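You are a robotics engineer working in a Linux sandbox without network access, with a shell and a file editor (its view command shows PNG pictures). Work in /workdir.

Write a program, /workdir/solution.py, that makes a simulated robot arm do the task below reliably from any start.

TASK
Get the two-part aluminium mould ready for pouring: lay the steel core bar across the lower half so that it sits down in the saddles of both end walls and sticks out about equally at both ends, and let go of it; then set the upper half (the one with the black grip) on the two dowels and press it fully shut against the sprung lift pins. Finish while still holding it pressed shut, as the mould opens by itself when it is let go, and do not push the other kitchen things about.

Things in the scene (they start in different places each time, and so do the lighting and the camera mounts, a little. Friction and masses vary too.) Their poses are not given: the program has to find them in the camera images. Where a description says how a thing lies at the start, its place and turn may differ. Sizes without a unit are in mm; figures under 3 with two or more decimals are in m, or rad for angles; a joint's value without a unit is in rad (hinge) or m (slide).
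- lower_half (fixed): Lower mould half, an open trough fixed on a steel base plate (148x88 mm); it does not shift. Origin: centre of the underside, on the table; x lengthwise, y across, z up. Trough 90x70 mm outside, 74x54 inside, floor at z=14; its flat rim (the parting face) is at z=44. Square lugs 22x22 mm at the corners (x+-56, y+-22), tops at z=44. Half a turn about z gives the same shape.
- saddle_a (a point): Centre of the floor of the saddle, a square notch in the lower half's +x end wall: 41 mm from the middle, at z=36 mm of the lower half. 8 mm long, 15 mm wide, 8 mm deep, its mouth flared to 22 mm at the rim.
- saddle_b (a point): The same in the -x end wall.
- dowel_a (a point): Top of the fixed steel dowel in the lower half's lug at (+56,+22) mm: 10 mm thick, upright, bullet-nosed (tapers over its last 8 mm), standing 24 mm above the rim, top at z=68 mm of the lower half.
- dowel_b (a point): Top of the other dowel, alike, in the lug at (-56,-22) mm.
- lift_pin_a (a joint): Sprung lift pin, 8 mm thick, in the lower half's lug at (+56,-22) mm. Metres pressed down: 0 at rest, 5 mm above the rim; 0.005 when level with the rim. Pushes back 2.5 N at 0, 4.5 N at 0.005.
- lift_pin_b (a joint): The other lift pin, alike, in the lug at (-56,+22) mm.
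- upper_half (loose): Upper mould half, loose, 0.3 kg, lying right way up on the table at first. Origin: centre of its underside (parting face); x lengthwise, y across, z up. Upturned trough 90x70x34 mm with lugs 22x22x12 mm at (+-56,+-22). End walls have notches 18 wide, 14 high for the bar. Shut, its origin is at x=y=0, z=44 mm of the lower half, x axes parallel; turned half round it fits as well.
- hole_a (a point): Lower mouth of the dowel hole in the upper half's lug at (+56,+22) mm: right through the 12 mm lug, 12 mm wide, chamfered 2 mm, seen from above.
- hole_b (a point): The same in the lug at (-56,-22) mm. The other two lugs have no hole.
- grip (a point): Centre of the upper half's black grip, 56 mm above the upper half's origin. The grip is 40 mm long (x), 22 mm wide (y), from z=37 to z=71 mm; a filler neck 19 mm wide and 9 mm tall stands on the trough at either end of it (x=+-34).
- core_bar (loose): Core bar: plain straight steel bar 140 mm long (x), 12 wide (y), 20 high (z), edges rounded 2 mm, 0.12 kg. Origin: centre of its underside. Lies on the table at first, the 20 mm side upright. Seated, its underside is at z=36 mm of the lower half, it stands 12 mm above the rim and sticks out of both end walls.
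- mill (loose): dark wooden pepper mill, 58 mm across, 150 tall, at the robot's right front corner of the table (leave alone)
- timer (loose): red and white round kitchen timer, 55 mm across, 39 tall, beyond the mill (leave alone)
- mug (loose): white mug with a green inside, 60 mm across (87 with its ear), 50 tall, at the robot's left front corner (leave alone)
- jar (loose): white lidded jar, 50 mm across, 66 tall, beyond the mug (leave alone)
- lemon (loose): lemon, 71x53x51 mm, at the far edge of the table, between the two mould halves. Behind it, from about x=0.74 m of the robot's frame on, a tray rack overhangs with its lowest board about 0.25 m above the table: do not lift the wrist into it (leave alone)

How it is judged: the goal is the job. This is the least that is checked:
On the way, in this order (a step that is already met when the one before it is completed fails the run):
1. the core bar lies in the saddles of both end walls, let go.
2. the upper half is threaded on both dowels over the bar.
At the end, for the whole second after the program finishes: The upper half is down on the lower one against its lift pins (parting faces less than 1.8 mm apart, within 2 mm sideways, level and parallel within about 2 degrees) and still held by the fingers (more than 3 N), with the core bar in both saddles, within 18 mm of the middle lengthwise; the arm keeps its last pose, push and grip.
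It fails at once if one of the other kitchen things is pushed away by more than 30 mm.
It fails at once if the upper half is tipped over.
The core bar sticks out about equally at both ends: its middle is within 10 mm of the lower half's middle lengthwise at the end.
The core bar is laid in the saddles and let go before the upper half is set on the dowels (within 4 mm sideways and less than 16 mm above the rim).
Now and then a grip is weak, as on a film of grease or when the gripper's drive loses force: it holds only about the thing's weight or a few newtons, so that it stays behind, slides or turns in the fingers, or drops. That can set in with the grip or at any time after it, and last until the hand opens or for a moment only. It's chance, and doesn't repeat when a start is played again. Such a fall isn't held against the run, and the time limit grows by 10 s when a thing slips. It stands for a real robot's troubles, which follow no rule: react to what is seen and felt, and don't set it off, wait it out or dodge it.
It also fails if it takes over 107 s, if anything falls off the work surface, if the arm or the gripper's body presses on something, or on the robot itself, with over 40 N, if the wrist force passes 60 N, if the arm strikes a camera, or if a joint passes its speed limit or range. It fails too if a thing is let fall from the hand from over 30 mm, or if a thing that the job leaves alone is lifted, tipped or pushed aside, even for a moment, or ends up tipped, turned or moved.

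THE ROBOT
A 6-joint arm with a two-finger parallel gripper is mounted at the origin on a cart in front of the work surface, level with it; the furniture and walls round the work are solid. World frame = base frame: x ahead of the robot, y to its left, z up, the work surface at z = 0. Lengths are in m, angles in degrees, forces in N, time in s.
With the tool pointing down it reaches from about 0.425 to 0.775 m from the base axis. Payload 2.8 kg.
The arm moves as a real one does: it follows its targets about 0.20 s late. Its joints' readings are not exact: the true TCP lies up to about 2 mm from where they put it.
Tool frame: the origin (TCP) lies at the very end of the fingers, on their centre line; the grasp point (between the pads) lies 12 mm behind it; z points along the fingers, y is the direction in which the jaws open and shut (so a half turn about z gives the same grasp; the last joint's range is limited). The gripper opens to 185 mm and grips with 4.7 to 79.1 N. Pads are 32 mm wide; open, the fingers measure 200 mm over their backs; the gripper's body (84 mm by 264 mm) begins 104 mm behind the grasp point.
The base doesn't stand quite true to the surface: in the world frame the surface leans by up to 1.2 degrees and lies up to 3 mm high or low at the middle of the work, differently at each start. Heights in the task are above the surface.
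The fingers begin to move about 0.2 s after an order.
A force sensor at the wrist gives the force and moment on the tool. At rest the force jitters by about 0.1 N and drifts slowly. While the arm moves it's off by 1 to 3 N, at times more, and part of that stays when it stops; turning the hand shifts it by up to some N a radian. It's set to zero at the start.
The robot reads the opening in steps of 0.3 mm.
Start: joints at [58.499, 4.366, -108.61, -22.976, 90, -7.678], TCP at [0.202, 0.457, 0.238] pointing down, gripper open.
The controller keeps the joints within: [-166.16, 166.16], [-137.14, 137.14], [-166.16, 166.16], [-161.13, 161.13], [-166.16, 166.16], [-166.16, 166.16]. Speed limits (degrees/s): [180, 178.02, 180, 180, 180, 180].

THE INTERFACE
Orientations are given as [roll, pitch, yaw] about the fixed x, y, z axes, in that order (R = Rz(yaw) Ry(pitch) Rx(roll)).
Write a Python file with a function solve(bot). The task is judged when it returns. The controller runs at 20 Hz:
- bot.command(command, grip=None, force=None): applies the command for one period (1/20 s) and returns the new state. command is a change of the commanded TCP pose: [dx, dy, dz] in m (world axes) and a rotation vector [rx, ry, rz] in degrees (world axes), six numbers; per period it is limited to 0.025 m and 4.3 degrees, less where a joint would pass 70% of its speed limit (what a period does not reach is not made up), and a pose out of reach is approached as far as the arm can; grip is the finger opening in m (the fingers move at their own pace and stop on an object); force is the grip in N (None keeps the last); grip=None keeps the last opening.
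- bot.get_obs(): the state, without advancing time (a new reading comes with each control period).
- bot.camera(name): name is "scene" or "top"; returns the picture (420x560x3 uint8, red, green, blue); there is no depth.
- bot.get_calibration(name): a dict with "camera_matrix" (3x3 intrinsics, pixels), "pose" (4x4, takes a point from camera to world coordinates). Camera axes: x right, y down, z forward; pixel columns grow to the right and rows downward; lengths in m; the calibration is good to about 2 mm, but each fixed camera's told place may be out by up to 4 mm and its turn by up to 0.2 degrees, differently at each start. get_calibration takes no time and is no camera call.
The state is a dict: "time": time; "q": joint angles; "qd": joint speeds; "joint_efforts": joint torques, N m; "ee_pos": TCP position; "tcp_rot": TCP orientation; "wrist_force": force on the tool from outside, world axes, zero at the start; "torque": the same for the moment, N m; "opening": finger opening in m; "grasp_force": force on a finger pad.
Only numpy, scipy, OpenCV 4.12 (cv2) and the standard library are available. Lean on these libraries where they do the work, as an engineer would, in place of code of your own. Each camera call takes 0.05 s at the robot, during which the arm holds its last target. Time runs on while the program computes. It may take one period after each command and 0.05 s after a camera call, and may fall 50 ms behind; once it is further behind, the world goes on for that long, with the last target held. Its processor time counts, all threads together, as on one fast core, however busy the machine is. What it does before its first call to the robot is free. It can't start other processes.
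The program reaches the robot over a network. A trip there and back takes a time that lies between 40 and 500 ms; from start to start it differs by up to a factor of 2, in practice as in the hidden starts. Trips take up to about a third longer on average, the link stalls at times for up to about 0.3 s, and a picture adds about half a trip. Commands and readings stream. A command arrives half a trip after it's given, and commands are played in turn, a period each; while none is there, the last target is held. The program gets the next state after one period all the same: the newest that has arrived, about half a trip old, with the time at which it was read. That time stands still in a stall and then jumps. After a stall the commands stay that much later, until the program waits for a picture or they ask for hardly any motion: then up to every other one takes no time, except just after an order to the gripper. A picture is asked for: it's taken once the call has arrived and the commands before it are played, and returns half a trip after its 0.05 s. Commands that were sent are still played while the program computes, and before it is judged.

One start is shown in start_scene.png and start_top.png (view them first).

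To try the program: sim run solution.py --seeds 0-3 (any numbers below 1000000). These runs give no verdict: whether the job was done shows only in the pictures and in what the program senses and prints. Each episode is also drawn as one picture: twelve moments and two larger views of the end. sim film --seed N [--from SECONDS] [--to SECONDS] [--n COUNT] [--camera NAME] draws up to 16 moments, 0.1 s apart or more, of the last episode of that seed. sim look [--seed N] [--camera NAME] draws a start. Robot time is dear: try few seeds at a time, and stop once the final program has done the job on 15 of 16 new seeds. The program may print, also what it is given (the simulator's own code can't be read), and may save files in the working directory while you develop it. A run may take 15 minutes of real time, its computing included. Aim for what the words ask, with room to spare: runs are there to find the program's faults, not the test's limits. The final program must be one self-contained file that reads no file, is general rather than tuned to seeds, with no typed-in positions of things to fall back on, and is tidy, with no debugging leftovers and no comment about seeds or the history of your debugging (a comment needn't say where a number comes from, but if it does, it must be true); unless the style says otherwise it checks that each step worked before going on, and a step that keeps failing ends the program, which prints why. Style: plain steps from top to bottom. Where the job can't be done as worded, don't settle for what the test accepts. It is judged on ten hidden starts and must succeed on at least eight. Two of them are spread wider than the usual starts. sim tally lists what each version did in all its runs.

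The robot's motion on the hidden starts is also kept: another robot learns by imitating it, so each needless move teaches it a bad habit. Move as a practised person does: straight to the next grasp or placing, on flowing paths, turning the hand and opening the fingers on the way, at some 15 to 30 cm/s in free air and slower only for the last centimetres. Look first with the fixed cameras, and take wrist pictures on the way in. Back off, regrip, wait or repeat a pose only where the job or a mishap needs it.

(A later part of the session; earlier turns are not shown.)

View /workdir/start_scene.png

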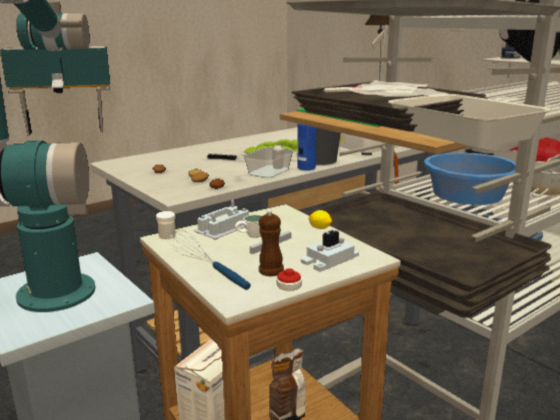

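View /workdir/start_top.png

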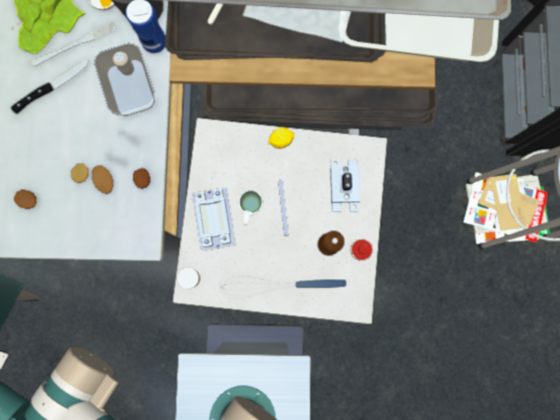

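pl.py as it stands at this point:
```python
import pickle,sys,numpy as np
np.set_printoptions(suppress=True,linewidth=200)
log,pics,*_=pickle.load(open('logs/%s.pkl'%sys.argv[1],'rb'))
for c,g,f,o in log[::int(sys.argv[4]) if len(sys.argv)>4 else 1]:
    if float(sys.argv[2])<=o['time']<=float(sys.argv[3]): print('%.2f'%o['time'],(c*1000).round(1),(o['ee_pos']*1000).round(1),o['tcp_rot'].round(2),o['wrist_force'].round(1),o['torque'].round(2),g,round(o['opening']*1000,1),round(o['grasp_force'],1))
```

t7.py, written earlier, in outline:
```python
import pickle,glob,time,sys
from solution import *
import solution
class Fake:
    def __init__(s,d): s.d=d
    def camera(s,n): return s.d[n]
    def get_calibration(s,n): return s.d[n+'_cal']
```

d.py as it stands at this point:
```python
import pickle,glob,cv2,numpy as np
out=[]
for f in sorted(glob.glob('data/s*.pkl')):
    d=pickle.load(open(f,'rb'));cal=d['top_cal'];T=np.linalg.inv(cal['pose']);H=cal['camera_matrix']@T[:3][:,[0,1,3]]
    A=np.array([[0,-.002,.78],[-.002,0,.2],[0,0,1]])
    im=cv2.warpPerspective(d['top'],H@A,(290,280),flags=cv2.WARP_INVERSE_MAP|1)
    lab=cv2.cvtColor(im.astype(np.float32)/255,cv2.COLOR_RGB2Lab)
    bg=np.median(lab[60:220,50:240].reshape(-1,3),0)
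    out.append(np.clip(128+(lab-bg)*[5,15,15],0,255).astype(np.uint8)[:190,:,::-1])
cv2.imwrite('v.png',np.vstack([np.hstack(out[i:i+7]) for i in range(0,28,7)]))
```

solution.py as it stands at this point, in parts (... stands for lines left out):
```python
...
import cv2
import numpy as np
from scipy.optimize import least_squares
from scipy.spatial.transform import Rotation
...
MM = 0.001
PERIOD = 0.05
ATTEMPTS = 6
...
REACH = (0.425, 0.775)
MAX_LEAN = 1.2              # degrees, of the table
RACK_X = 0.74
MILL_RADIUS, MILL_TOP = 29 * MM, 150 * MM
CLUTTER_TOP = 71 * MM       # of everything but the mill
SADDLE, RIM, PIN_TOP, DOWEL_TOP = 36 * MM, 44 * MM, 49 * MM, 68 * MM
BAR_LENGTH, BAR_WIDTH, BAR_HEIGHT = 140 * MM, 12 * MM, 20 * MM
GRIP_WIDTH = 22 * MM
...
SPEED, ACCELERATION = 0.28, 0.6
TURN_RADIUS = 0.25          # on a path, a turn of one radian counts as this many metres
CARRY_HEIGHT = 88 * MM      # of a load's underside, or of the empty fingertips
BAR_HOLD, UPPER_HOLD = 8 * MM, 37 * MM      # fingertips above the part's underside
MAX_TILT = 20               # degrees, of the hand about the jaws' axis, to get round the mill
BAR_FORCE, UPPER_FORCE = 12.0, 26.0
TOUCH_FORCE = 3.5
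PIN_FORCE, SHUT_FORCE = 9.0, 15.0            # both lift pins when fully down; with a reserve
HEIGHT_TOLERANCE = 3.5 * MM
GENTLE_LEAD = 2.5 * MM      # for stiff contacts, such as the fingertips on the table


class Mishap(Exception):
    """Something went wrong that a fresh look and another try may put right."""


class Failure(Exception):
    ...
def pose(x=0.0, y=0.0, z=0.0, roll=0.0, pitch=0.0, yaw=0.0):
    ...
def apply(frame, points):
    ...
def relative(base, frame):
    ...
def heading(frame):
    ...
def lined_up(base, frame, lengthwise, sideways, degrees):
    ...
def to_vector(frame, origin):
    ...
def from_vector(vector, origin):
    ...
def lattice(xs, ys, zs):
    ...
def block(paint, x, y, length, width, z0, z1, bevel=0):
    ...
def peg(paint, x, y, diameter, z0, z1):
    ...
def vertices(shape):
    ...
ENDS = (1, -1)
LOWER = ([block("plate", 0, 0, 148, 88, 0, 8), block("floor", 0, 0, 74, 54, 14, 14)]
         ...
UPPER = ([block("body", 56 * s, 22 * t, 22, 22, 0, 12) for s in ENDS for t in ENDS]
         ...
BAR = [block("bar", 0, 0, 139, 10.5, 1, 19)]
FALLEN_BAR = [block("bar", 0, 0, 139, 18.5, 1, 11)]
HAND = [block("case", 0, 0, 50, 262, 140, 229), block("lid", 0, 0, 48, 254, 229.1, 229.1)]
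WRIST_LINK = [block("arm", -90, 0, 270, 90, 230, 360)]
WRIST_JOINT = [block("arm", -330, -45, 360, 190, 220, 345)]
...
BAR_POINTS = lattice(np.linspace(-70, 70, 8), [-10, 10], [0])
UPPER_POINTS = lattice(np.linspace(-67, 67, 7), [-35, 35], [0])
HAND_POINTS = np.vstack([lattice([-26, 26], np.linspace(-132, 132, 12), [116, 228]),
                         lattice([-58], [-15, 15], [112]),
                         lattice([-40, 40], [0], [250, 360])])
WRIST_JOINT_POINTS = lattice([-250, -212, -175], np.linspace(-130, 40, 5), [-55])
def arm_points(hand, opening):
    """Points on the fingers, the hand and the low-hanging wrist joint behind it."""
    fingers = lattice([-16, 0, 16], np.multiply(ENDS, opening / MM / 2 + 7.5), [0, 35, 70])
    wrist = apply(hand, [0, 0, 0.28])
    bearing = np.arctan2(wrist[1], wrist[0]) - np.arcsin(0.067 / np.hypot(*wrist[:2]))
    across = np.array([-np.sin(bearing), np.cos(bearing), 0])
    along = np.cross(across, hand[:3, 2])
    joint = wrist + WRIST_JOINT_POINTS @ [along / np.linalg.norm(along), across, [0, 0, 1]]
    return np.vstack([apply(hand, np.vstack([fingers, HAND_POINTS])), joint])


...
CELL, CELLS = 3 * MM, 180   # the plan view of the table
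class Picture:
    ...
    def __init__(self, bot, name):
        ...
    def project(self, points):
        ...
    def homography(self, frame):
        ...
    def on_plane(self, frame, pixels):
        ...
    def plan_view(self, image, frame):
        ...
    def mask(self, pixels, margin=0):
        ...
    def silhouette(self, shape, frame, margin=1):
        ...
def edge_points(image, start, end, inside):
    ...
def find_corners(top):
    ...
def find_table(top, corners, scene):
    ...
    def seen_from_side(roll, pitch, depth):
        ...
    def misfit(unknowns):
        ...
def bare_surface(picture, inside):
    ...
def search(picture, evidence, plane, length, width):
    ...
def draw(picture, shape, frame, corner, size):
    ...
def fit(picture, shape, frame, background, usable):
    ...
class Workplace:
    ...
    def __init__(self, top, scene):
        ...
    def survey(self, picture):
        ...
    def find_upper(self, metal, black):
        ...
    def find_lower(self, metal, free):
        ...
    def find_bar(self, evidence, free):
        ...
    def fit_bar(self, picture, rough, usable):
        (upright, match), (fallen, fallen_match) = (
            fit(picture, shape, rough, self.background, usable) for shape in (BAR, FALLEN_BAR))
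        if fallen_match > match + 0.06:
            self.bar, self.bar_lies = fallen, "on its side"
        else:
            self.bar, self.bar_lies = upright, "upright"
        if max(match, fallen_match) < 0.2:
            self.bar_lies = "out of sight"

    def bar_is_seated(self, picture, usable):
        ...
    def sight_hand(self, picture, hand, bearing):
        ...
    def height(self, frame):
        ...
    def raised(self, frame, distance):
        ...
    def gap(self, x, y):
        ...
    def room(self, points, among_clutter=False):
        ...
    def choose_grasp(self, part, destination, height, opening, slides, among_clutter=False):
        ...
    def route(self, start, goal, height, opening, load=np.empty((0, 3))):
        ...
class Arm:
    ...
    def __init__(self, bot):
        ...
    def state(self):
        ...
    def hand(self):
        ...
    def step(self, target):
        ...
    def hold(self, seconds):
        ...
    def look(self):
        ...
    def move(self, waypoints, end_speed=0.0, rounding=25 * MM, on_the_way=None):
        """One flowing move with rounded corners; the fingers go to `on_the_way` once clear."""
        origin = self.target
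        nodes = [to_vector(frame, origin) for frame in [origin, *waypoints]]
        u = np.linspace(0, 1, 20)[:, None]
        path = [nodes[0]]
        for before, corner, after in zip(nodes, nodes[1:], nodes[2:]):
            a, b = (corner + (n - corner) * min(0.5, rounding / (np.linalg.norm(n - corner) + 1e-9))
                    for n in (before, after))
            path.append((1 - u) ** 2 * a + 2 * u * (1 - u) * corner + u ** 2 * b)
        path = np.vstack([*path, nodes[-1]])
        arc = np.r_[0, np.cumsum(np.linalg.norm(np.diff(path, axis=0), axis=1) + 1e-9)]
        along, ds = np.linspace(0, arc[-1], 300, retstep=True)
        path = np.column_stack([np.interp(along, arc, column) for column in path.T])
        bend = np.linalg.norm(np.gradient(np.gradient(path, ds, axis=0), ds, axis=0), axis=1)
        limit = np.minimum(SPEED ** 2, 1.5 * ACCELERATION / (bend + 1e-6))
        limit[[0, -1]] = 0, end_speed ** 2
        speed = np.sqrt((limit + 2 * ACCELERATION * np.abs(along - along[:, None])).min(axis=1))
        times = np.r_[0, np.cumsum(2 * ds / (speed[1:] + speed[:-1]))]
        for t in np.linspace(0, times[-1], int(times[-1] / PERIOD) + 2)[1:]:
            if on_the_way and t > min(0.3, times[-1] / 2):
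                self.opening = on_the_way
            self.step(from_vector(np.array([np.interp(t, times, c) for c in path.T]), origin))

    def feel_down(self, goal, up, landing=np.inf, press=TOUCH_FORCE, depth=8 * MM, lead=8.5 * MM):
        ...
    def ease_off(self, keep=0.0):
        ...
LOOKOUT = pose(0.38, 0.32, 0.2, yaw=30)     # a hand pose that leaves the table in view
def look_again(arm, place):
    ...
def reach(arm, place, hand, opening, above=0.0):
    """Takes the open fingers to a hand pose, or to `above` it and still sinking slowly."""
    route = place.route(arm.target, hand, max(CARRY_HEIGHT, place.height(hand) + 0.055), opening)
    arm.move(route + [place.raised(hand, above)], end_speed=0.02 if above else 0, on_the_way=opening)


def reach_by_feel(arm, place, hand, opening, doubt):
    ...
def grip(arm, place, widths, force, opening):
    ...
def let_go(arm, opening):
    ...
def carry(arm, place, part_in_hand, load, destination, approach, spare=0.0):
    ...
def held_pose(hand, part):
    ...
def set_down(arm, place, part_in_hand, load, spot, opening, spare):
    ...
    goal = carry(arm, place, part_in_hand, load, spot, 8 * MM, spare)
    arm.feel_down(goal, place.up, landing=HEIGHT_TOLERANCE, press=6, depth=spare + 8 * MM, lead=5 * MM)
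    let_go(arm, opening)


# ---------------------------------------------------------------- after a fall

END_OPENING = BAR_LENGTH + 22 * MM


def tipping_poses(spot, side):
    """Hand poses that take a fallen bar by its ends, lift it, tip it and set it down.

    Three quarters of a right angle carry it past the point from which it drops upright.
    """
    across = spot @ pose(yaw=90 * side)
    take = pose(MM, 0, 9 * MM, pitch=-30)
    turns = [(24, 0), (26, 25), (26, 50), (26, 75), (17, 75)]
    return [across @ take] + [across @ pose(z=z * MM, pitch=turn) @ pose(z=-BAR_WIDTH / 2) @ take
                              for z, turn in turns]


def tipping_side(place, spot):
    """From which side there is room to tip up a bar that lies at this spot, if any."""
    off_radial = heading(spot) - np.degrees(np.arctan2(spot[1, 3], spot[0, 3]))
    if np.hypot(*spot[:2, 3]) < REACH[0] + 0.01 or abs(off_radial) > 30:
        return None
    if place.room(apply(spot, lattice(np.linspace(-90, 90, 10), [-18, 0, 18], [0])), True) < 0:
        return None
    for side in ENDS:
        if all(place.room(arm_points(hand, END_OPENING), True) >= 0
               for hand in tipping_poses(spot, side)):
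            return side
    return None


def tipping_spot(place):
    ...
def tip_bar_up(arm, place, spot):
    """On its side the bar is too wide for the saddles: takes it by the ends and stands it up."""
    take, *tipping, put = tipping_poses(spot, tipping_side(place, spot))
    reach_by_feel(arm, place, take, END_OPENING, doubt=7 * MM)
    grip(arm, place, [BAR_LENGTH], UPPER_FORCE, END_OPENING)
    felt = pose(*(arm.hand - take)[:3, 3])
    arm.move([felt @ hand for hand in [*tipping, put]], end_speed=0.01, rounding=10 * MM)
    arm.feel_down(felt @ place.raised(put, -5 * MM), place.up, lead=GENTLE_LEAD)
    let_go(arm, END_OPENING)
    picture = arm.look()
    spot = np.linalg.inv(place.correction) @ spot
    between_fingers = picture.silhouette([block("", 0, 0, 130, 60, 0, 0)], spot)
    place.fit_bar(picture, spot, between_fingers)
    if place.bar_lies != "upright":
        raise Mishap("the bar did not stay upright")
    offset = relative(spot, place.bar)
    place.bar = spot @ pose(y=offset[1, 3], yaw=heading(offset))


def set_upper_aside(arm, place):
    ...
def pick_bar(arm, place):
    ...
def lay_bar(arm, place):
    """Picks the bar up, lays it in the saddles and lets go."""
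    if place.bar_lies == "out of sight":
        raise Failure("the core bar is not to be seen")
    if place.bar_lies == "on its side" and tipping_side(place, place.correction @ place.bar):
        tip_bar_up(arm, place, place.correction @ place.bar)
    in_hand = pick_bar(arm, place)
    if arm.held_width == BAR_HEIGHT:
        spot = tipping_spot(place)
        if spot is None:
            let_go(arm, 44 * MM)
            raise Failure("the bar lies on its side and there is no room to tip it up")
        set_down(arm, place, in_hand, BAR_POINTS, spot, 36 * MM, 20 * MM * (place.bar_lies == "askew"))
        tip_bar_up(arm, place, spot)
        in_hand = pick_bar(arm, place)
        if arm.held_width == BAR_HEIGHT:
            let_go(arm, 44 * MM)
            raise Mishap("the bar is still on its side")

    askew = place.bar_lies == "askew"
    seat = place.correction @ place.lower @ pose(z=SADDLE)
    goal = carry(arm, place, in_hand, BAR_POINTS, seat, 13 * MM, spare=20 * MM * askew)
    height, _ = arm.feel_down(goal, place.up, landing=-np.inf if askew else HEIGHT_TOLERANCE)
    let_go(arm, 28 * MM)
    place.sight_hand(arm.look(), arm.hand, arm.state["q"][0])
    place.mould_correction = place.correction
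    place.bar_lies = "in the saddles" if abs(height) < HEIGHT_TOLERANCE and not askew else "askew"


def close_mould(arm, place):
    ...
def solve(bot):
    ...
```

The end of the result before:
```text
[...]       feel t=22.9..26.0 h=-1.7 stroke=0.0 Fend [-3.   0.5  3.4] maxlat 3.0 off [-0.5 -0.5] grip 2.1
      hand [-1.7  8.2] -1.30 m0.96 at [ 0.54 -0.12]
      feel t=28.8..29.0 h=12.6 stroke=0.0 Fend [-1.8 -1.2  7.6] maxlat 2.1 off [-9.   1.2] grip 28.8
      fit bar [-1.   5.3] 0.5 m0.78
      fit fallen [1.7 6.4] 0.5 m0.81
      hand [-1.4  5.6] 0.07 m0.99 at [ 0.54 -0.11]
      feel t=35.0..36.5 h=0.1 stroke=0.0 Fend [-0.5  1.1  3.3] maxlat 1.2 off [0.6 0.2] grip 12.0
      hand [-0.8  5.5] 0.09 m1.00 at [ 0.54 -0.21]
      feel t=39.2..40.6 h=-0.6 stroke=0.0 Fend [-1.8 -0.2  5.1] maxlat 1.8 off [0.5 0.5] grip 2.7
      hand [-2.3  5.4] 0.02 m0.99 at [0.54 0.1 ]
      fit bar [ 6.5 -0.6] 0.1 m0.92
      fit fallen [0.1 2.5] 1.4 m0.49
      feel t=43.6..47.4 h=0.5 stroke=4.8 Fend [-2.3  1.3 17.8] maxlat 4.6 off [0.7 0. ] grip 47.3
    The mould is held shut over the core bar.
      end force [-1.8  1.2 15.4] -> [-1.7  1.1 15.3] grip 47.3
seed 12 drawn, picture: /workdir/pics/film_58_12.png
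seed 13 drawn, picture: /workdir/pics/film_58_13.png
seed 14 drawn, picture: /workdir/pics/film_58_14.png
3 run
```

```bash
cd /workdir; python3 pl.py e014 27.6 30 2 | cut -c1-150; python3 pl.py e014 36.3 37.8 1| cut -c1-150; python3 pl.py e009 8.9 10.3 2| cut -c1-150; python3 pl.py e009 4.9 6.8 2| cut -c1-150; sim film --seed 14 --from 27.5 --to 30.5 --n 6
```

View /workdir/pics/film_58_14.png

```text
27.63 [ 536.9 -115.7   26.7] [ 537.9 -118.9   23.6] [179.37 -28.2   98.09] [ 1.  -0.4 -0.9] [-0.91 -0.15 -0.04] 0.0 139.5 26.0
27.73 [ 536.9 -115.4   27. ] [ 539.  -119.4   26.7] [179.27 -25.61  98.15] [-0.1 -0.4 -1.1] [-0.81 -0.13 -0.01] 0.0 139.5 26.0
27.85 [ 536.9 -115.2   26.8] [ 538.3 -118.7   26.9] [179.45 -21.25  98.1 ] [-0.1 -0.1 -1.8] [-0.7  -0.07 -0.01] 0.0 139.5 26.0
27.94 [ 536.8 -115.    26.5] [ 538.2 -118.4   26.9] [179.56 -16.72  98.08] [-0.3 -0.3 -1.7] [-0.56 -0.07 -0.  ] 0.0 139.5 26.0
28.05 [ 536.8 -114.8   26.2] [ 538.  -117.8   26.7] [179.68 -10.54  98.08] [ 0.7 -0.5 -1.6] [-0.36 -0.03  0.01] 0.0 139.5 26.0
28.14 [ 536.8 -114.6   25.9] [ 538.4 -117.5   28.1] [179.61  -4.89  98.08] [ 0.5 -0.1 -1.2] [-0.17 -0.01  0.01] 0.0 139.5 26.0
28.25 [ 536.8 -114.5   25.6] [ 539.3 -117.3   29.5] [179.47   1.93  98.03] [ 0.3  0.8 -1.2] [0.05 0.01 0.  ] 0.0 139.5 26.0
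28.33 [ 536.8 -114.5   25.2] [ 539.2 -117.    29.1] [179.5    7.14  97.96] [-0.5  0.2 -0.6] [0.21 0.05 0.02] 0.0 139.5 26.0
28.45 [ 536.8 -114.4   25. ] [ 539.1 -116.6   28.6] [179.51  14.46  97.86] [ 0.2 -0.2 -1.5] [ 0.44  0.08 -0.  ] 0.0 139.5 26.0
28.55 [ 536.8 -114.4   24.7] [ 539.1 -116.5   28.2] [179.5   20.74  97.76] [-0.  -0.4 -1.5] [0.63 0.09 0.02] 0.0 139.5 26.0
28.64 [ 536.8 -114.4   24. ] [ 539.  -116.3   27.7] [179.48  26.45  97.67] [ 0.3 -0.7 -1.2] [0.82 0.13 0.02] 0.0 139.5 26.0
28.75 [ 536.8 -114.4   19.5] [ 538.9 -115.7   27. ] [179.47  32.68  97.61] [ 0.4  0.3 -1.5] [1.01 0.16 0.01] 0.0 139.5 26.0
28.84 [ 536.9 -114.4   15.5] [ 538.2 -115.2   26.3] [179.5   37.13  97.61] [ 0.7  0.2 -1.3] [1.14 0.17 0.03] 0.0 139.5 26.0
28.95 [ 536.9 -114.4   14.2] [ 536.2 -114.6   24.7] [179.71  41.11  97.75] [-0.7 -0.1 -1.5] [ 1.22  0.23 -0.01] 0.0 139.5 26.0
29.04 [ 536.9 -114.4   13.3] [ 535.6 -114.7   23.1] [179.76  43.31  97.85] [-1.5 -1.2  6.4] [-0.04  0.84 -0.04] 0.0 139.5 28.8
29.15 [ 535.6 -114.7   23.1] [ 536.6 -115.3   21. ] [179.41  44.62  97.54] [ 0.1 -1.3  2.3] [0.7  0.37 0.05] 0.162 139.5 27.2
29.24 [ 535.6 -114.7   23.1] [ 536.2 -114.8   17.5] [179.48  44.88  97.58] [-0.2 -1.2  0.4] [0.93 0.36 0.02] 0.162 139.5 26.7
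29.34 [ 535.6 -114.7   23.1] [ 536.2 -114.7   16.1] [179.46  45.07  97.56] [-1.1 -0.8 -2.7] [ 1.3  0.4 -0.1] 0.162 139.5 26.2
29.78 [ 535.6 -114.7   24.3] [ 536.5 -114.3   24. ] [179.14  45.28  97.4 ] [ 0.3 -0.3  0.4] [1.   0.18 0.  ] 0.162 161.9 0.0
29.88 [ 535.6 -114.6   29.8] [ 536.2 -114.4   24. ] [179.22  45.31  97.45] [-0.  -0.7  0.3] [ 0.97  0.21 -0.01] 0.162 161.9 0.1
29.98 [ 535.4 -114.6   41.8] [ 536.  -114.4   23.9] [179.27  45.31  97.49] [-0.1 -0.5  0.3] [ 0.99  0.21 -0.02] 0.162 161.9 0.1
36.30 [ 540.4 -207.9   44.3] [ 540.7 -207.5   47.5] [179.56  -0.75  12.64] [-0.   0.8 -1.5] [-0.02  0.03  0.  ] 0.0 11.9 12.0
36.36 [ 540.5 -207.9   43.9] [ 540.6 -207.5   47.1] [179.56  -0.74  12.64] [-0.3  0.6 -1.4] [ 0.    0.01 -0.  ] 0.0 11.9 12.0
36.42 [ 540.4 -207.9   43.5] [ 540.7 -207.5   46.9] [179.55  -0.75  12.64] [-0.5  0.8  0.7] [ 0.02  0.21 -0.02] 0.0 11.9 12.0
36.47 [ 540.2 -207.9   43.2] [ 540.9 -207.6   46.8] [179.53  -0.78  12.64] [-0.7  0.8  1.1] [ 0.02  0.25 -0.01] 0.0 11.9 12.0
36.51 [ 540.2 -207.8   43. ] [ 541.  -207.7   46.8] [179.51  -0.8   12.64] [-0.9  0.8  2.2] [ 0.03  0.36 -0.02] 0.0 11.9 12.0
36.56 [ 541.  -207.7   46.8] [ 541.2 -207.8   46.8] [179.48  -0.84  12.64] [-1.5  1.   5. ] [ 0.06  0.51 -0.01] 0.028 11.9 12.0
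36.62 [ 541.  -207.7   46.8] [ 541.6 -208.    46.8] [179.44  -0.89  12.64] [-2.   1.   8.2] [0.11 0.67 0.  ] 0.028 11.9 12.0
36.66 [ 541.  -207.7   46.8] [ 541.8 -208.1   46.8] [179.41  -0.93  12.64] [-2.6  1.2  9.7] [ 0.13  0.76 -0.  ] 0.028 11.9 12.0
36.71 [ 541.  -207.7   46.8] [ 542.1 -208.3   46.8] [179.37  -0.97  12.64] [-2.8  1.4 11.1] [ 0.16  0.82 -0.  ] 0.028 11.9 12.0
36.77 [ 541.  -207.7   46.8] [ 542.4 -208.4   46.8] [179.33  -1.01  12.64] [-3.   1.3 12.4] [ 0.15  0.88 -0.  ] 0.028 11.9 12.0
36.82 [ 541.  -207.7   46.8] [ 542.4 -208.4   46.8] [179.33  -1.01  12.64] [-3.   1.1 12.4] [ 0.14  0.85 -0.01] 0.028 11.9 12.0
36.87 [ 541.  -207.7   46.8] [ 542.4 -208.4   46.8] [179.33  -1.01  12.64] [-2.9  1.2 12.4] [ 0.13  0.85 -0.01] 0.028 11.9 12.0
37.23 [ 541.  -207.7   47.8] [ 540.2 -207.2   45.7] [179.65  -0.64  12.64] [-0.   0.1  0.1] [-0.01  0.    0.  ] 0.028 28.1 0.0
37.29 [ 541.  -207.6   49.8] [ 540.1 -207.2   46.1] [179.64  -0.65  12.64] [-0.1  0.2  0.1] [-0.02  0.01 -0.01] 0.028 28.1 0.0
37.34 [ 540.9 -207.6   53.6] [ 540.2 -207.2   46.3] [179.63  -0.66  12.64] [ 0.   0.2 -0.1] [-0.02  0.01  0.01] 0.028 28.1 0.0
37.38 [ 540.9 -207.6   58.8] [ 540.2 -207.2   46.5] [179.63  -0.67  12.64] [0.  0.3 0.1] [-0.02  0.01  0.  ] 0.028 28.1 0.0
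37.44 [ 540.8 -207.6   65.5] [ 540.2 -207.2   46.6] [179.63  -0.66  12.64] [-0.1  0.4 -0. ] [-0.    0.01  0.01] 0.028 28.1 0.0
37.48 [ 540.7 -207.3   73.7] [ 540.  -207.1   46.7] [179.65  -0.65  12.64] [-0.2  0.3 -0. ] [-0.02 -0.    0.  ] 0.028 28.1 0.0
37.54 [ 540.7 -205.6   80.9] [ 539.7 -207.    47.1] [179.68  -0.6   12.64] [-0.3  0.  -0.1] [-0.02 -0.01  0.  ] 0.042 28.1 0.0
37.59 [ 540.7 -202.3   86.3] [ 539.4 -206.8   48.1] [179.72  -0.55  12.64] [-0.1  0.3 -0.8] [-0.01  0.02  0.01] 0.042 28.1 0.0
37.64 [ 540.6 -197.4   90.1] [ 539.4 -206.8   50.3] [179.73  -0.55  12.64] [-0.5  0.5 -0.8] [-0.01  0.   -0.01] 0.042 28.1 0.0
37.69 [ 540.7 -190.6   92.4] [ 539.6 -206.9   53.6] [179.72  -0.56  12.64] [ 0.3  0.9 -0.7] [-0.01  0.01  0.  ] 0.042 28.1 0.0
37.73 [ 540.7 -182.    93.1] [ 539.7 -207.    57.3] [179.71  -0.57  12.64] [ 0.3 -0.1 -1.1] [-0.01  0.01 -0.  ] 0.042 28.1 0.0
37.79 [ 540.8 -171.9   93. ] [ 539.9 -207.1   63.9] [179.68  -0.61  12.6 ] [-0.   0.4 -0.5] [-0.02  0.   -0.  ] 0.042 28.1 0.0
8.99 [ 548.5 -122.9   41.7] [ 548.8 -122.5   45.1] [179.84   0.35   9.4 ] [-1.6 -1.5  0.1] [0.02 0.12 0.03] 0.0 11.9 12.0
9.09 [ 548.3 -122.9   41.3] [ 549.  -122.6   45.1] [179.82   0.32   9.4 ] [-2.  -1.5  0.8] [0.01 0.18 0.04] 0.0 11.9 12.0
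9.19 [ 549.2 -122.7   45.1] [ 549.3 -122.7   45. ] [179.79   0.26   9.4 ] [-2.8 -1.   4.2] [0.07 0.47 0.02] 0.028 11.9 12.0
9.29 [ 549.2 -122.7   45.1] [ 550.  -122.9   44.9] [179.73   0.16   9.4 ] [-3.6 -1.2  9.7] [0.07 0.69 0.02] 0.028 11.9 12.0
9.39 [ 549.2 -122.7   45.1] [ 550.6 -123.2   44.9] [179.68   0.06   9.4 ] [-3.9 -1.2 12.1] [0.07 0.77 0.03] 0.028 11.9 12.0
9.48 [ 549.2 -122.7   45.1] [ 550.8 -123.3   44.9] [179.65   0.01   9.4 ] [-4.  -1.2 14.4] [0.07 0.8  0.04] 0.028 11.9 12.0
10.03 [ 549.2 -122.7   48. ] [ 548.  -122.2   44.4] [179.91   0.49   9.41] [-1.3 -1.6 -0.2] [-0.01 -0.03  0.04] 0.028 28.1 0.0
10.13 [ 549.3 -122.6   56.8] [ 548.  -122.3   44.6] [179.91   0.49   9.4 ] [-1.5 -1.7 -0.1] [-0.01 -0.03  0.05] 0.028 28.1 0.0
10.23 [ 549.5 -122.4   71.4] [ 548.2 -122.3   44.9] [179.91   0.47   9.4 ] [-1.6 -1.5 -0.3] [ 0.01 -0.03  0.05] 0.028 28.1 0.0
4.97 [458.9   2.3   7.9] [459.7   2.2  11.7] [179.61   0.3  -19.84] [-2.6 -1.8 -0.1] [-0.   -0.03  0.04] 0.0 35.9 0.0
5.07 [458.9   2.3   7.9] [459.9   2.1  10.7] [179.6    0.27 -19.84] [-2.6 -1.6 -0.1] [-0.01 -0.05  0.06] 0.0 35.9 0.0
5.59 [459.    2.3  10.9] [459.8   1.9   9.4] [179.55   0.29 -19.84] [-4.3 -1.5  6.5] [0.09 0.42 0.06] 0.0 11.9 12.0
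5.67 [459.1   2.4  19.6] [459.8   1.9   9.4] [179.54   0.3  -19.84] [-4.2 -1.3  6.5] [0.09 0.43 0.06] 0.0 11.9 12.0
5.79 [459.2   2.4  34.1] [459.8   1.9   9.5] [179.54   0.29 -19.84] [-4.2 -1.2  6.4] [0.09 0.43 0.06] 0.0 11.9 12.0
5.88 [459.5   2.5  54.4] [459.8   1.9   9.4] [179.55   0.3  -19.84] [-4.3 -1.3  6.6] [0.08 0.42 0.06] 0.0 11.9 12.0
5.99 [459.7   2.6  74.7] [457.8   2.2   9.9] [179.47   0.65 -19.84] [-2.2 -1.3 -2.2] [ 0.   -0.05  0.05] 0.0 11.9 12.0
6.08 [460.9   1.2  88.8] [455.3   2.5  14.3] [179.4    1.   -19.84] [-2.4 -1.8 -2.5] [-0.01 -0.03  0.05] 0.0 11.9 12.0
6.19 [464.8  -4.1  96.1] [454.3   2.7  27.9] [179.36   1.16 -19.84] [-2.7 -1.1 -2.6] [-0.02 -0.05  0.06] 0.0 11.9 12.0
6.28 [471.5 -13.6  97.4] [455.2   2.5  42.4] [179.38   1.09 -19.87] [-2.4 -1.7 -1.8] [-0.01 -0.06  0.05] 0.0 11.9 12.0
6.39 [481.  -26.8  97.4] [457.3   2.3  64.8] [179.43   0.81 -19.87] [-3.3 -1.5 -1.4] [-0.01 -0.04  0.07] 0.0 11.9 12.0
6.48 [492.8 -43.5  97.3] [459.2   1.9  79.2] [179.48   0.62 -19.43] [-2.2 -1.1 -0.4] [ 0.05 -0.03  0.05] 0.0 11.9 12.0
6.59 [505.1 -60.8  97.3] [462.7  -1.5  89.6] [179.52   0.54 -18.2 ] [-3.1 -0.4 -0.3] [ 0.07 -0.    0.06] 0.0 11.9 12.0
6.69 [517.4 -78.1  97.2] [467.9  -8.9  93.9] [179.54   0.58 -16.3 ] [-3.  -0.7 -1.5] [0.08 0.01 0.05] 0.0 11.9 12.0
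6.78 [529.1 -94.5  97.1] [475.7 -19.1  96.8] [179.59   0.43 -13.84] [-2.7 -1.1 -1.4] [ 0.05 -0.    0.05] 0.0 11.9 12.0
picture: /workdir/pics/part_3_14.png
```

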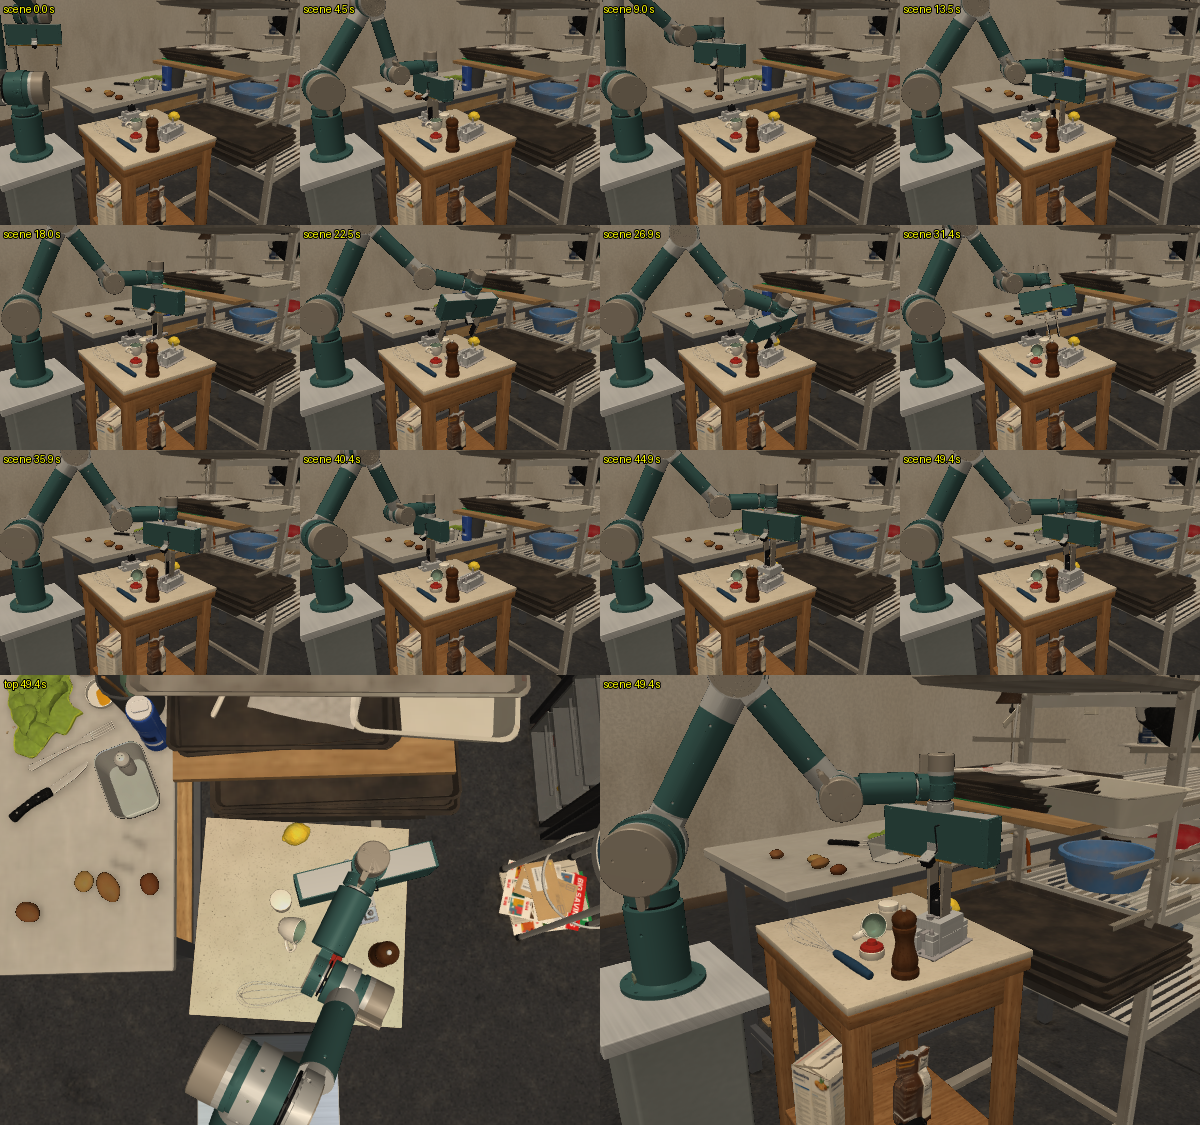

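```bash
cd /workdir; sim film --seed 14 --from 28.4 --to 29.9 --n 6 --camera top;  sim film --seed 14 --from 28.4 --to 29.9 --n 6 --camera scene; python3 -c "
import pickle,cv2,numpy as np
l,p,e=pickle.load(open('logs/e014.pkl','rb'));p=[x for x in p if 'top' in x];print([x['obs']['time'] for x in p])
o=[cv2.resize(x['top'][110:320,170:420,::-1],None,fx=2.4,fy=2.4,interpolation=2) for x in p[:6]]
cv2.imwrite('v.png',np.vstack([np.hstack(o[:3]),np.hstack(o[3:])]))"
```

View /workdir/v.png

```text
picture: /workdir/pics/part_4_14.png
picture: /workdir/pics/part_5_14.png
[0.2417, 5.0333, 10.3667, 16.825, 26.9333, 29.7333, 33.4167, 37.1917, 41.425, 47.6917]
```

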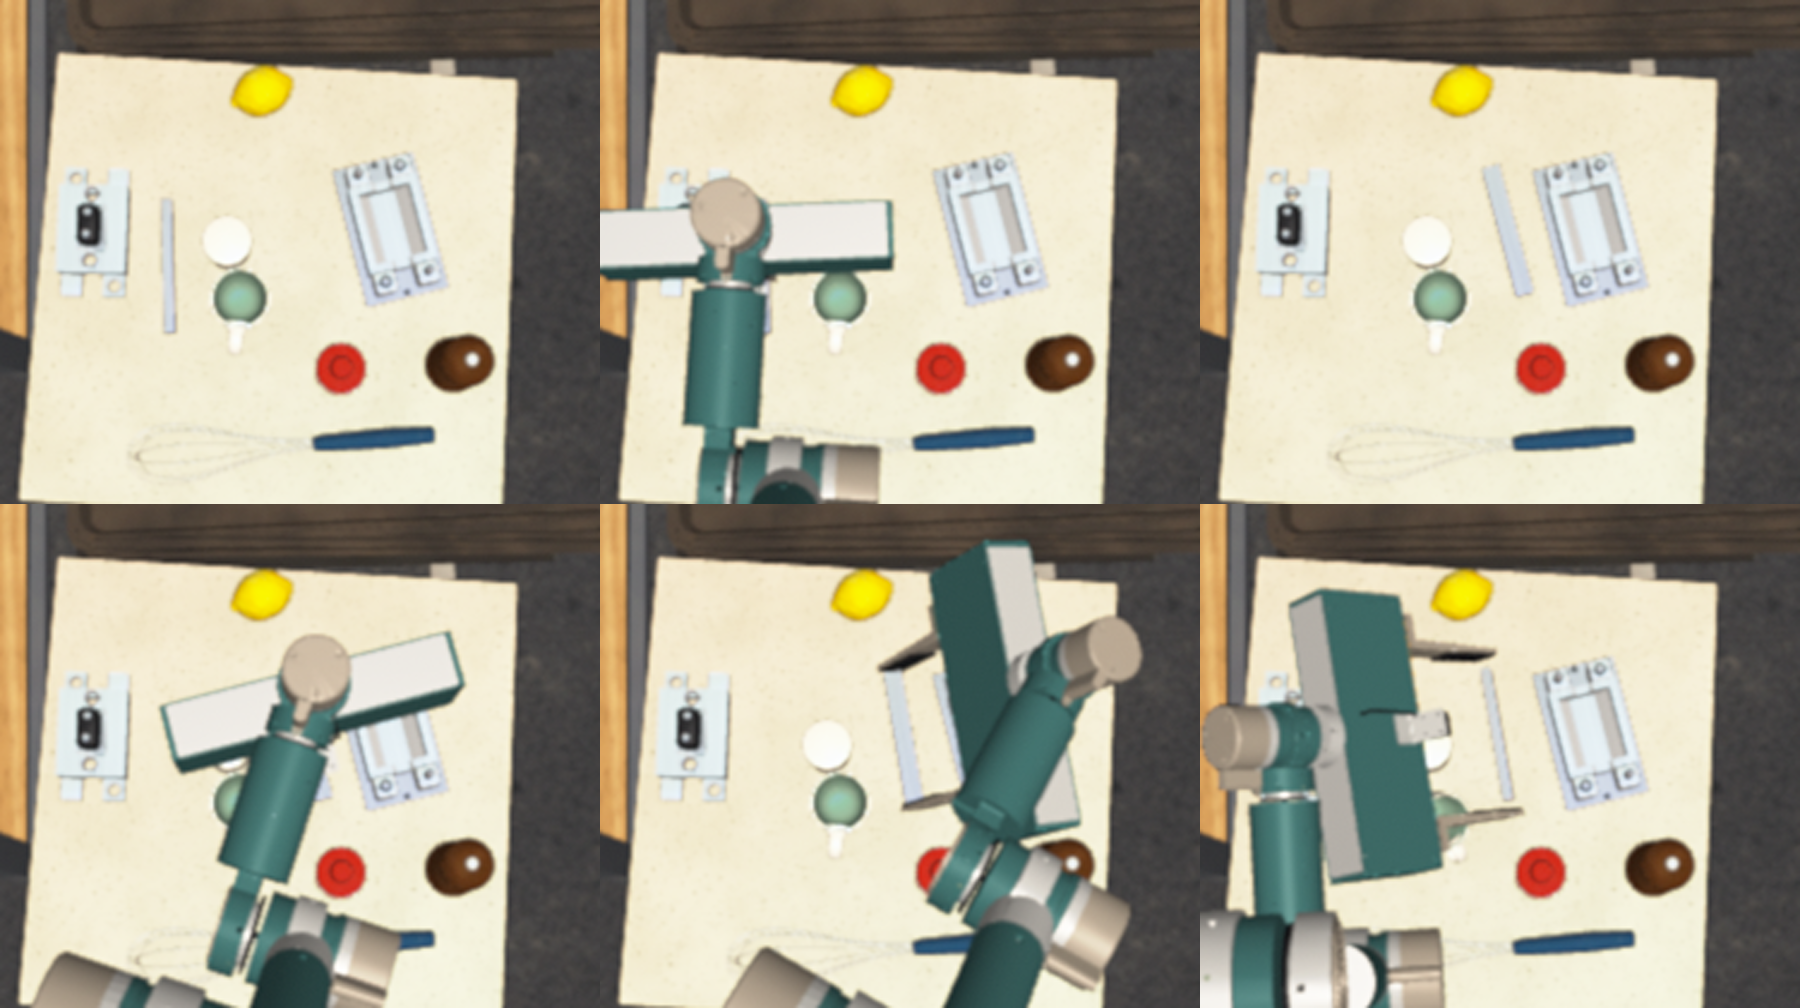

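```bash
cd /workdir; cat > t10.py <<'E'
from t7 import *
l,p,e=pickle.load(open('logs/e014.pkl','rb'))
P=Workplace(Picture(Fake(p[0]),'top'),Picture(Fake(p[1]),'scene'))
P.survey(Picture(Fake(p[3]),'top'));P.correction=pose(.0014,-.0056)
spot=tipping_spot(P);side=tipping_side(P,spot);print(spot[:3,3],heading(spot),side)
im=P.view.plan_view(P.view.rgb,P.table);im[P.gaps==0]=im[P.gaps==0]*[1,.5,.5];im=cv2.resize(im,None,fx=5,fy=5)
h=tipping_poses(spot,side)[-1];print(h.round(3),P.room(arm_points(h,END_OPENING),True))
for q in apply(np.linalg.inv(P.correction@P.table),arm_points(h,END_OPENING)):
    if q[2]<.09: cv2.circle(im,np.int32(np.round((q[:2]/CELL+CELLS/2+.5)*5)),3,(0,0,255) if q[2]<.074 else (0,160,0),-1)
cv2.imwrite('v.png',im.transpose(1,0,2)[::-1,::-1,::-1].astype(np.uint8))
E
python3 t10.py
```

View /workdir/v.png

```text
[ 0.54 -0.12  0.  ] 8.000171924164434 1
[[-0.09 -0.99 -0.1   0.54]
 [ 0.7  -0.14  0.7  -0.12]
 [-0.71 -0.01  0.7   0.02]
 [ 0.    0.    0.    1.  ]] 0.0
```

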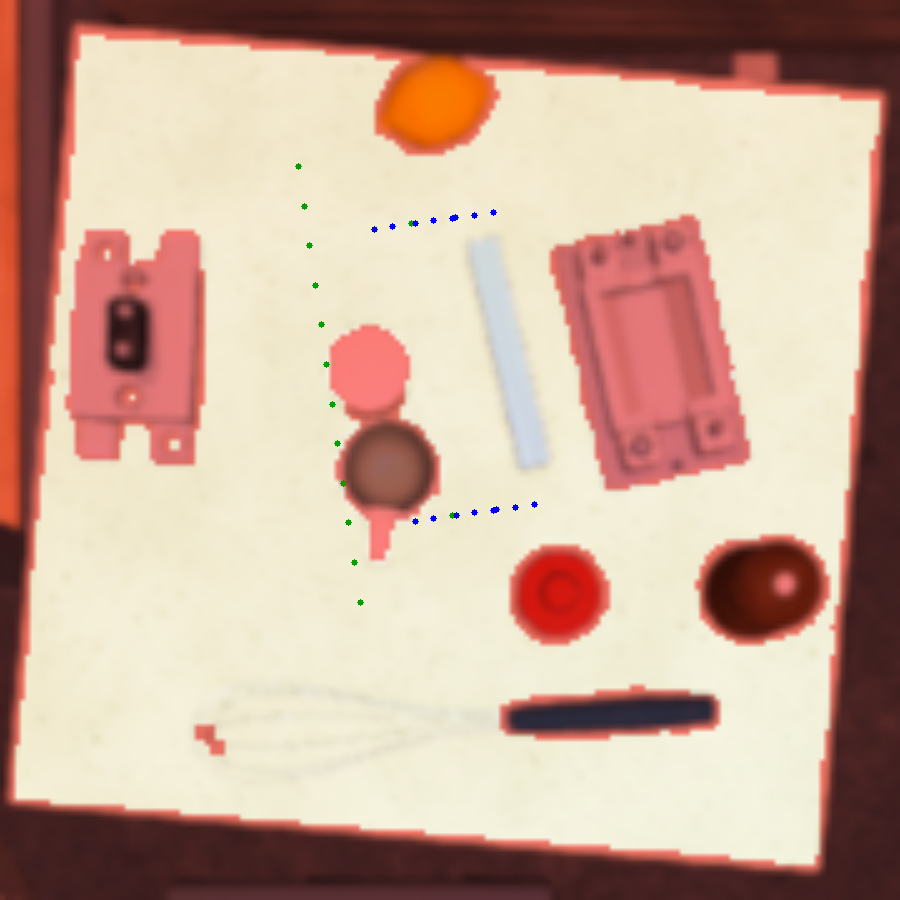

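```bash
cd /workdir; python3 - <<'E'
exec(open('ed.py').read())
rep('''    """Points on the fingers, the hand and the low-hanging wrist joint behind it."""
    fingers = lattice([-16, 0, 16], np.multiply(ENDS, opening / MM / 2 + 7.5), [0, 35, 70])
''','''    """Points on the fingers as they close, on the hand and on the wrist joint behind it."""
    sweep = opening / MM / 2 + np.array([7.5, -2, -11])
    fingers = lattice([-16, 0, 16], np.r_[sweep, -sweep], np.linspace(0, 100, 6))
''')
rep("place.room(arm_points(hand, END_OPENING), True) >= 0","place.room(arm_points(hand, END_OPENING), True) >= 3 * MM")
rep("if on_the_way and t > min(0.3, times[-1] / 2):","if on_the_way and self.target[2, 3] > waypoints[0][2, 3] - 12 * MM:")
rep("place.height(hand) + 0.055)","place.height(hand) + 0.062)")
rep('''    let_go(arm, END_OPENING)
    picture = arm.look()
    spot = np.linalg.inv(place.correction) @ spot
''','''    spot = np.linalg.inv(place.correction) @ spot @ pose(x=relative(spot, arm.hand)[0, 3])
    let_go(arm, END_OPENING)
    picture = arm.look()
''')
rep('''    seat = place.correction @ place.lower @ pose(z=SADDLE)
    goal =''','''    seat = place.correction @ place.lower @ pose(x=-LANDING_SHOVE, z=SADDLE)
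    goal =''')
rep("GENTLE_LEAD =","LANDING_SHOVE = 2 * MM      # how far the wrist's give pushes the bar outwards as it lands\nGENTLE_LEAD =")
rep("fallen_match > match + 0.06","fallen_match > match + 0.08")
save()
E
cat > t11.py <<'E'
from t7 import *
for f in sorted(glob.glob('data/s*.pkl')):
    b=Fake(pickle.load(open(f,'rb')));P=Workplace(Picture(b,'top'),Picture(b,'scene'))
    t=time.process_time();s=tipping_spot(P);t=time.process_time()-t
    seat=P.lower@pose(z=SADDLE);g=P.choose_grasp(P.bar,seat,BAR_HOLD,.036,range(-15,16,5),True);h=P.choose_grasp(P.upper,P.lower@pose(z=RIM),UPPER_HOLD,.042,[0])
    pit=lambda g:int(round(np.degrees(np.arcsin(g[0,2]))))
    print(f[6:9],P.bar_lies,round(heading(P.lower)),None if s is None else round(np.linalg.norm((s-P.bar)[:2,3]),3),round(t,2),'grasp',g[0,3],pit(g),round(P.room(arm_points(P.bar@g,.036),True)*1000),pit(h))
E
OMP_NUM_THREADS=1 python3 t11.py
```

```text
000 upright -7 0.107 0.57 grasp 0.0 0 33 0
001 upright 15 0.027 0.11 grasp 0.0 0 44 0
002 upright -14 0.042 0.18 grasp 0.0 0 50 0
003 upright 3 0.007 0.04 grasp 0.0 0 50 0
004 upright -15 0.027 0.09 grasp 0.0 0 25 0
005 upright -8 0.015 0.05 grasp 0.0 0 50 0
006 upright -4 None 0.74 grasp 0.0 0 12 0
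007 upright -9 None 0.87 grasp 0.0 0 7 0
008 upright -5 None 1.16 grasp 0.0 0 9 0
009 upright 9 0.019 0.05 grasp 0.0 0 30 0
010 upright -12 0.062 0.38 grasp 0.0 0 11 0
011 upright -16 0.009 0.06 grasp 0.0 0 46 0
012 upright -11 None 0.96 grasp 0.0 0 33 0
013 upright -8 0.039 0.11 grasp 0.0 0 25 0
014 upright 13 None 0.52 grasp 0.0 0 6 0
015 upright -16 0.026 0.15 grasp 0.0 0 13 0
016 upright -5 0.036 0.32 grasp 0.0 0 30 0
017 upright -5 0.007 0.03 grasp -0.005 0 1 0
018 upright -14 0.051 0.28 grasp 0.0 0 33 0
019 upright -15 0.024 0.15 grasp 0.0 0 29 0
020 upright 1 0.004 0.06 grasp 0.0 0 47 0
021 upright -4 0.002 0.03 grasp 0.0 0 50 0
022 upright 5 0.009 0.06 grasp 0.0 0 50 0
023 upright -14 None 1.07 grasp 0.0 0 13 0
024 upright 8 None 0.96 grasp 0.0 0 15 0
025 upright -4 0.148 0.21 grasp 0.0 0 9 0
026 upright 7 0.024 0.13 grasp 0.005 5 3 0
027 upright -6 None 1.02 grasp 0.0 20 1 0
```

```bash
cd /workdir; cat > t12.py <<'E'
from t7 import *
import collections
for s in (6,7,8,12,14,23,24,27):
    b=Fake(pickle.load(open('data/s%03d.pkl'%s,'rb')));P=Workplace(Picture(b,'top'),Picture(b,'scene'));C=collections.Counter()
    for x in np.arange(-.1,.16,.012):
      for y in np.arange(-.22,.22,.012):
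       if P.gap(x,y)>.02:
        for yaw in range(-56,57,8):
          spot=P.table@pose(x,y,yaw=yaw);r=np.hypot(*spot[:2,3]);off=abs(heading(spot)-np.degrees(np.arctan2(spot[1,3],spot[0,3])))
          if r<.40 or off>50 or P.room(apply(spot,lattice(np.linspace(-90,90,10),[-18,0,18],[0])),True)<0: continue
          for side in ENDS:
            H=tipping_poses(spot,side);A=np.array([arm_points(h,END_OPENING) for h in (H[0],H[3],H[-1])]);nf=108
            parts={'finger':A[:,:nf],'body':A[:,nf:-15],'joint':A[:,-15:]};bad=[]
            for k,p in parts.items():
                p=p.reshape(-1,3)
                if p[:,0].max()>RACK_X-.015: bad.append('rack')
                elif P.room(p)<.003: bad.append(k+'-mill')
                elif P.room(p,True)<.003: bad.append(k+'-clut')
            if r<.435: bad.append('near')
            if off>30: bad.append('off')
            if len(bad)<=1: C[''.join(bad)]+=1
    print(s,dict(C))
d=pickle.load(open('data/s000.pkl','rb'));T,S=Picture(Fake(d),'top'),Picture(Fake(d),'scene')
for z in (-.05,0,.05,.1): print(z,S.project(apply(pose(z=z),T.on_plane(pose(z=z),[[169,270]]))))
E
OMP_NUM_THREADS=1 python3 t12.py
```

```text
6 {'rack': 2, 'finger-clut': 6}
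7 {'body-mill': 1, 'finger-clut': 50, 'finger-mill': 18, 'body-clut': 11, 'rack': 24}
8 {'body-mill': 58, 'finger-clut': 105, 'finger-mill': 32, 'off': 1, '': 1, 'rack': 1}
12 {'finger-clut': 128, 'rack': 4}
14 {'finger-clut': 104}
23 {'body-mill': 120, 'finger-clut': 17, 'finger-mill': 5, 'rack': 10, '': 1}
24 {'finger-clut': 56, 'body-mill': 2, 'body-clut': 7, '': 1, 'finger-mill': 17}
27 {'near': 1, 'body-mill': 153, 'finger-clut': 122, 'body-clut': 6}
-0.05 [[168.51 233.21]]
0 [[168.27 217.87]]
0.05 [[168.02 202.02]]
0.1 [[167.75 185.62]]
```

```bash
cd /workdir; python3 - <<'E'
exec(open('ed.py').read())
rep("END_OPENING = BAR_LENGTH + 22 * MM","END_OPENING = BAR_LENGTH + 16 * MM")
between("def tipping_poses","    spot = np.linalg.inv(place.correction) @ spot @",'''def end_grasp(spot, side, tipped):
    """Hand pose that holds a bar by its ends: lying on its side, or tipped up by 75 degrees.

    That carries the bar well past the point from which it drops upright.
    """
    tipping = pose(z=15 * MM, pitch=75) @ pose(z=-BAR_WIDTH / 2) if tipped else pose()
    return spot @ pose(yaw=90 * side) @ tipping @ pose(MM, 0, 9 * MM, pitch=-30)


def free_spots(place):
    """Poses on the table with room for the bar and for a plain grasp of it, nearest first."""
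    bar = relative(place.table, place.bar)
    steps = np.arange(-0.22, 0.22, 0.012)
    options = sorted((np.hypot(x - bar[0, 3], y - bar[1, 3]) + abs(yaw - heading(bar)) * MM, x, y, yaw)
                     for x in steps for y in steps if place.gap(x, y) > 30 * MM
                     for yaw in range(-40, 41, 10))
    footprint = lattice(np.linspace(-80, 80, 9), [-16, 0, 16], [0])
    for _, x, y, yaw in options:
        spot = place.correction @ place.table @ pose(x, y, yaw=yaw)
        if (np.hypot(*spot[:2, 3]) > REACH[0] + 0.01 and place.room(apply(spot, footprint), True) >= 0
                and place.room(arm_points(spot @ pose(z=BAR_HOLD), 36 * MM), True) >= 0):
            yield spot


def plan_tipping(place, where_it_lies):
    """Where to take the bar by its ends, where to stand it and from which side; or None."""
    def first_with_room(spots, side, tipped):
        for spot in spots:
            off_radial = heading(spot) - np.degrees(np.arctan2(spot[1, 3], spot[0, 3]))
            points = arm_points(end_grasp(spot, side, tipped), END_OPENING)
            if abs(off_radial) < 35 and place.room(points, True) >= 3 * MM:
                return spot
        return None

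    for side in ENDS:
        sources = [place.correction @ place.bar] if where_it_lies else free_spots(place)
        source = first_with_room(sources, side, tipped=False)
        spot = None if source is None else first_with_room(free_spots(place), side, tipped=True)
        if spot is not None:
            return source, spot, side
    return None


def tip_bar_up(arm, place, source, spot, side):
    """On its side the bar is too wide for the saddles: takes it by the ends and stands it up."""
    take, put = end_grasp(source, side, tipped=False), end_grasp(spot, side, tipped=True)
    reach_by_feel(arm, place, take, END_OPENING, doubt=7 * MM)
    grip(arm, place, [BAR_LENGTH], UPPER_FORCE, END_OPENING)
    put = place.raised(put, place.height(arm.hand) - place.height(take))
    route = place.route(arm.target, put, CARRY_HEIGHT + 10 * MM, END_OPENING)
    arm.move(route + [place.raised(put, 2 * MM)], end_speed=0.01)
    arm.feel_down(place.raised(put, -4 * MM), place.up, lead=GENTLE_LEAD)
''')
between('''    if place.bar_lies == "on its side" and tipping_side''','''        in_hand = pick_bar(arm, place)
        if arm''','''    if place.bar_lies == "on its side" and (plan := plan_tipping(place, where_it_lies=True)):
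        tip_bar_up(arm, place, *plan)
    in_hand = pick_bar(arm, place)
    if arm.held_width == BAR_HEIGHT:
        plan = plan_tipping(place, where_it_lies=False)
        if plan is None:
            let_go(arm, 44 * MM)
            raise Failure("the bar lies on its side and there is no room to tip it up")
        spare = 20 * MM if place.bar_lies == "askew" else 0
        set_down(arm, place, in_hand, BAR_POINTS, plan[0], 36 * MM, spare)
        tip_bar_up(arm, place, *plan)
''')
save()
E
cat > t11.py <<'E'
from t7 import *
for f in sorted(glob.glob('data/s*.pkl')):
    b=Fake(pickle.load(open(f,'rb')));P=Workplace(Picture(b,'top'),Picture(b,'scene'))
    o=[]
    for w in (True,False):
        t=time.process_time();s=plan_tipping(P,w);t=time.process_time()-t
        o+=[None if s is None else [round(float(np.linalg.norm((x-P.bar)[:2,3])),3) for x in s[:2]],round(t,2)]
    print(f[6:9],*o)
E
OMP_NUM_THREADS=1 python3 t11.py
```

```text
000 [0.0, 0.022] 0.06 [0.043, 0.006] 0.13
001 [0.0, 0.019] 0.1 [0.035, 0.003] 0.09
002 None 0.0 [0.003, 0.015] 0.1
003 [0.0, 0.005] 0.03 [0.005, 0.005] 0.06
004 [0.0, 0.03] 0.11 [0.004, 0.03] 0.14
005 None 0.0 [0.003, 0.036] 0.1
006 None 0.0 [0.007, 0.076] 0.82
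007 None 0.0 [0.024, 0.06] 0.15
008 [0.0, 0.053] 0.11 [0.007, 0.053] 0.14
009 None 0.0 [0.011, 0.011] 0.06
010 None 0.0 [0.012, 0.017] 0.1
011 [0.0, 0.013] 0.04 [0.037, 0.003] 0.1
012 None 0.0 [0.249, 0.051] 0.58
013 None 0.0 [0.023, 0.012] 0.09
014 None 0.0 None 0.77
015 [0.0, 0.025] 0.08 [0.005, 0.025] 0.1
016 None 0.0 [0.038, 0.009] 0.12
017 [0.0, 0.011] 0.03 [0.013, 0.011] 0.06
018 [0.0, 0.033] 0.07 [0.006, 0.033] 0.09
019 [0.0, 0.018] 0.04 [0.04, 0.006] 0.14
020 [0.0, 0.034] 0.06 [0.005, 0.034] 0.09
021 [0.0, 0.027] 0.05 [0.027, 0.006] 0.09
022 [0.0, 0.018] 0.07 [0.007, 0.018] 0.09
023 None 0.0 [0.04, 0.026] 0.15
024 None 0.0 [0.015, 0.022] 0.12
025 None 0.0 [0.256, 0.107] 0.39
026 None 0.0 [0.035, 0.042] 0.11
027 None 0.0 [0.042, 0.021] 0.19
```

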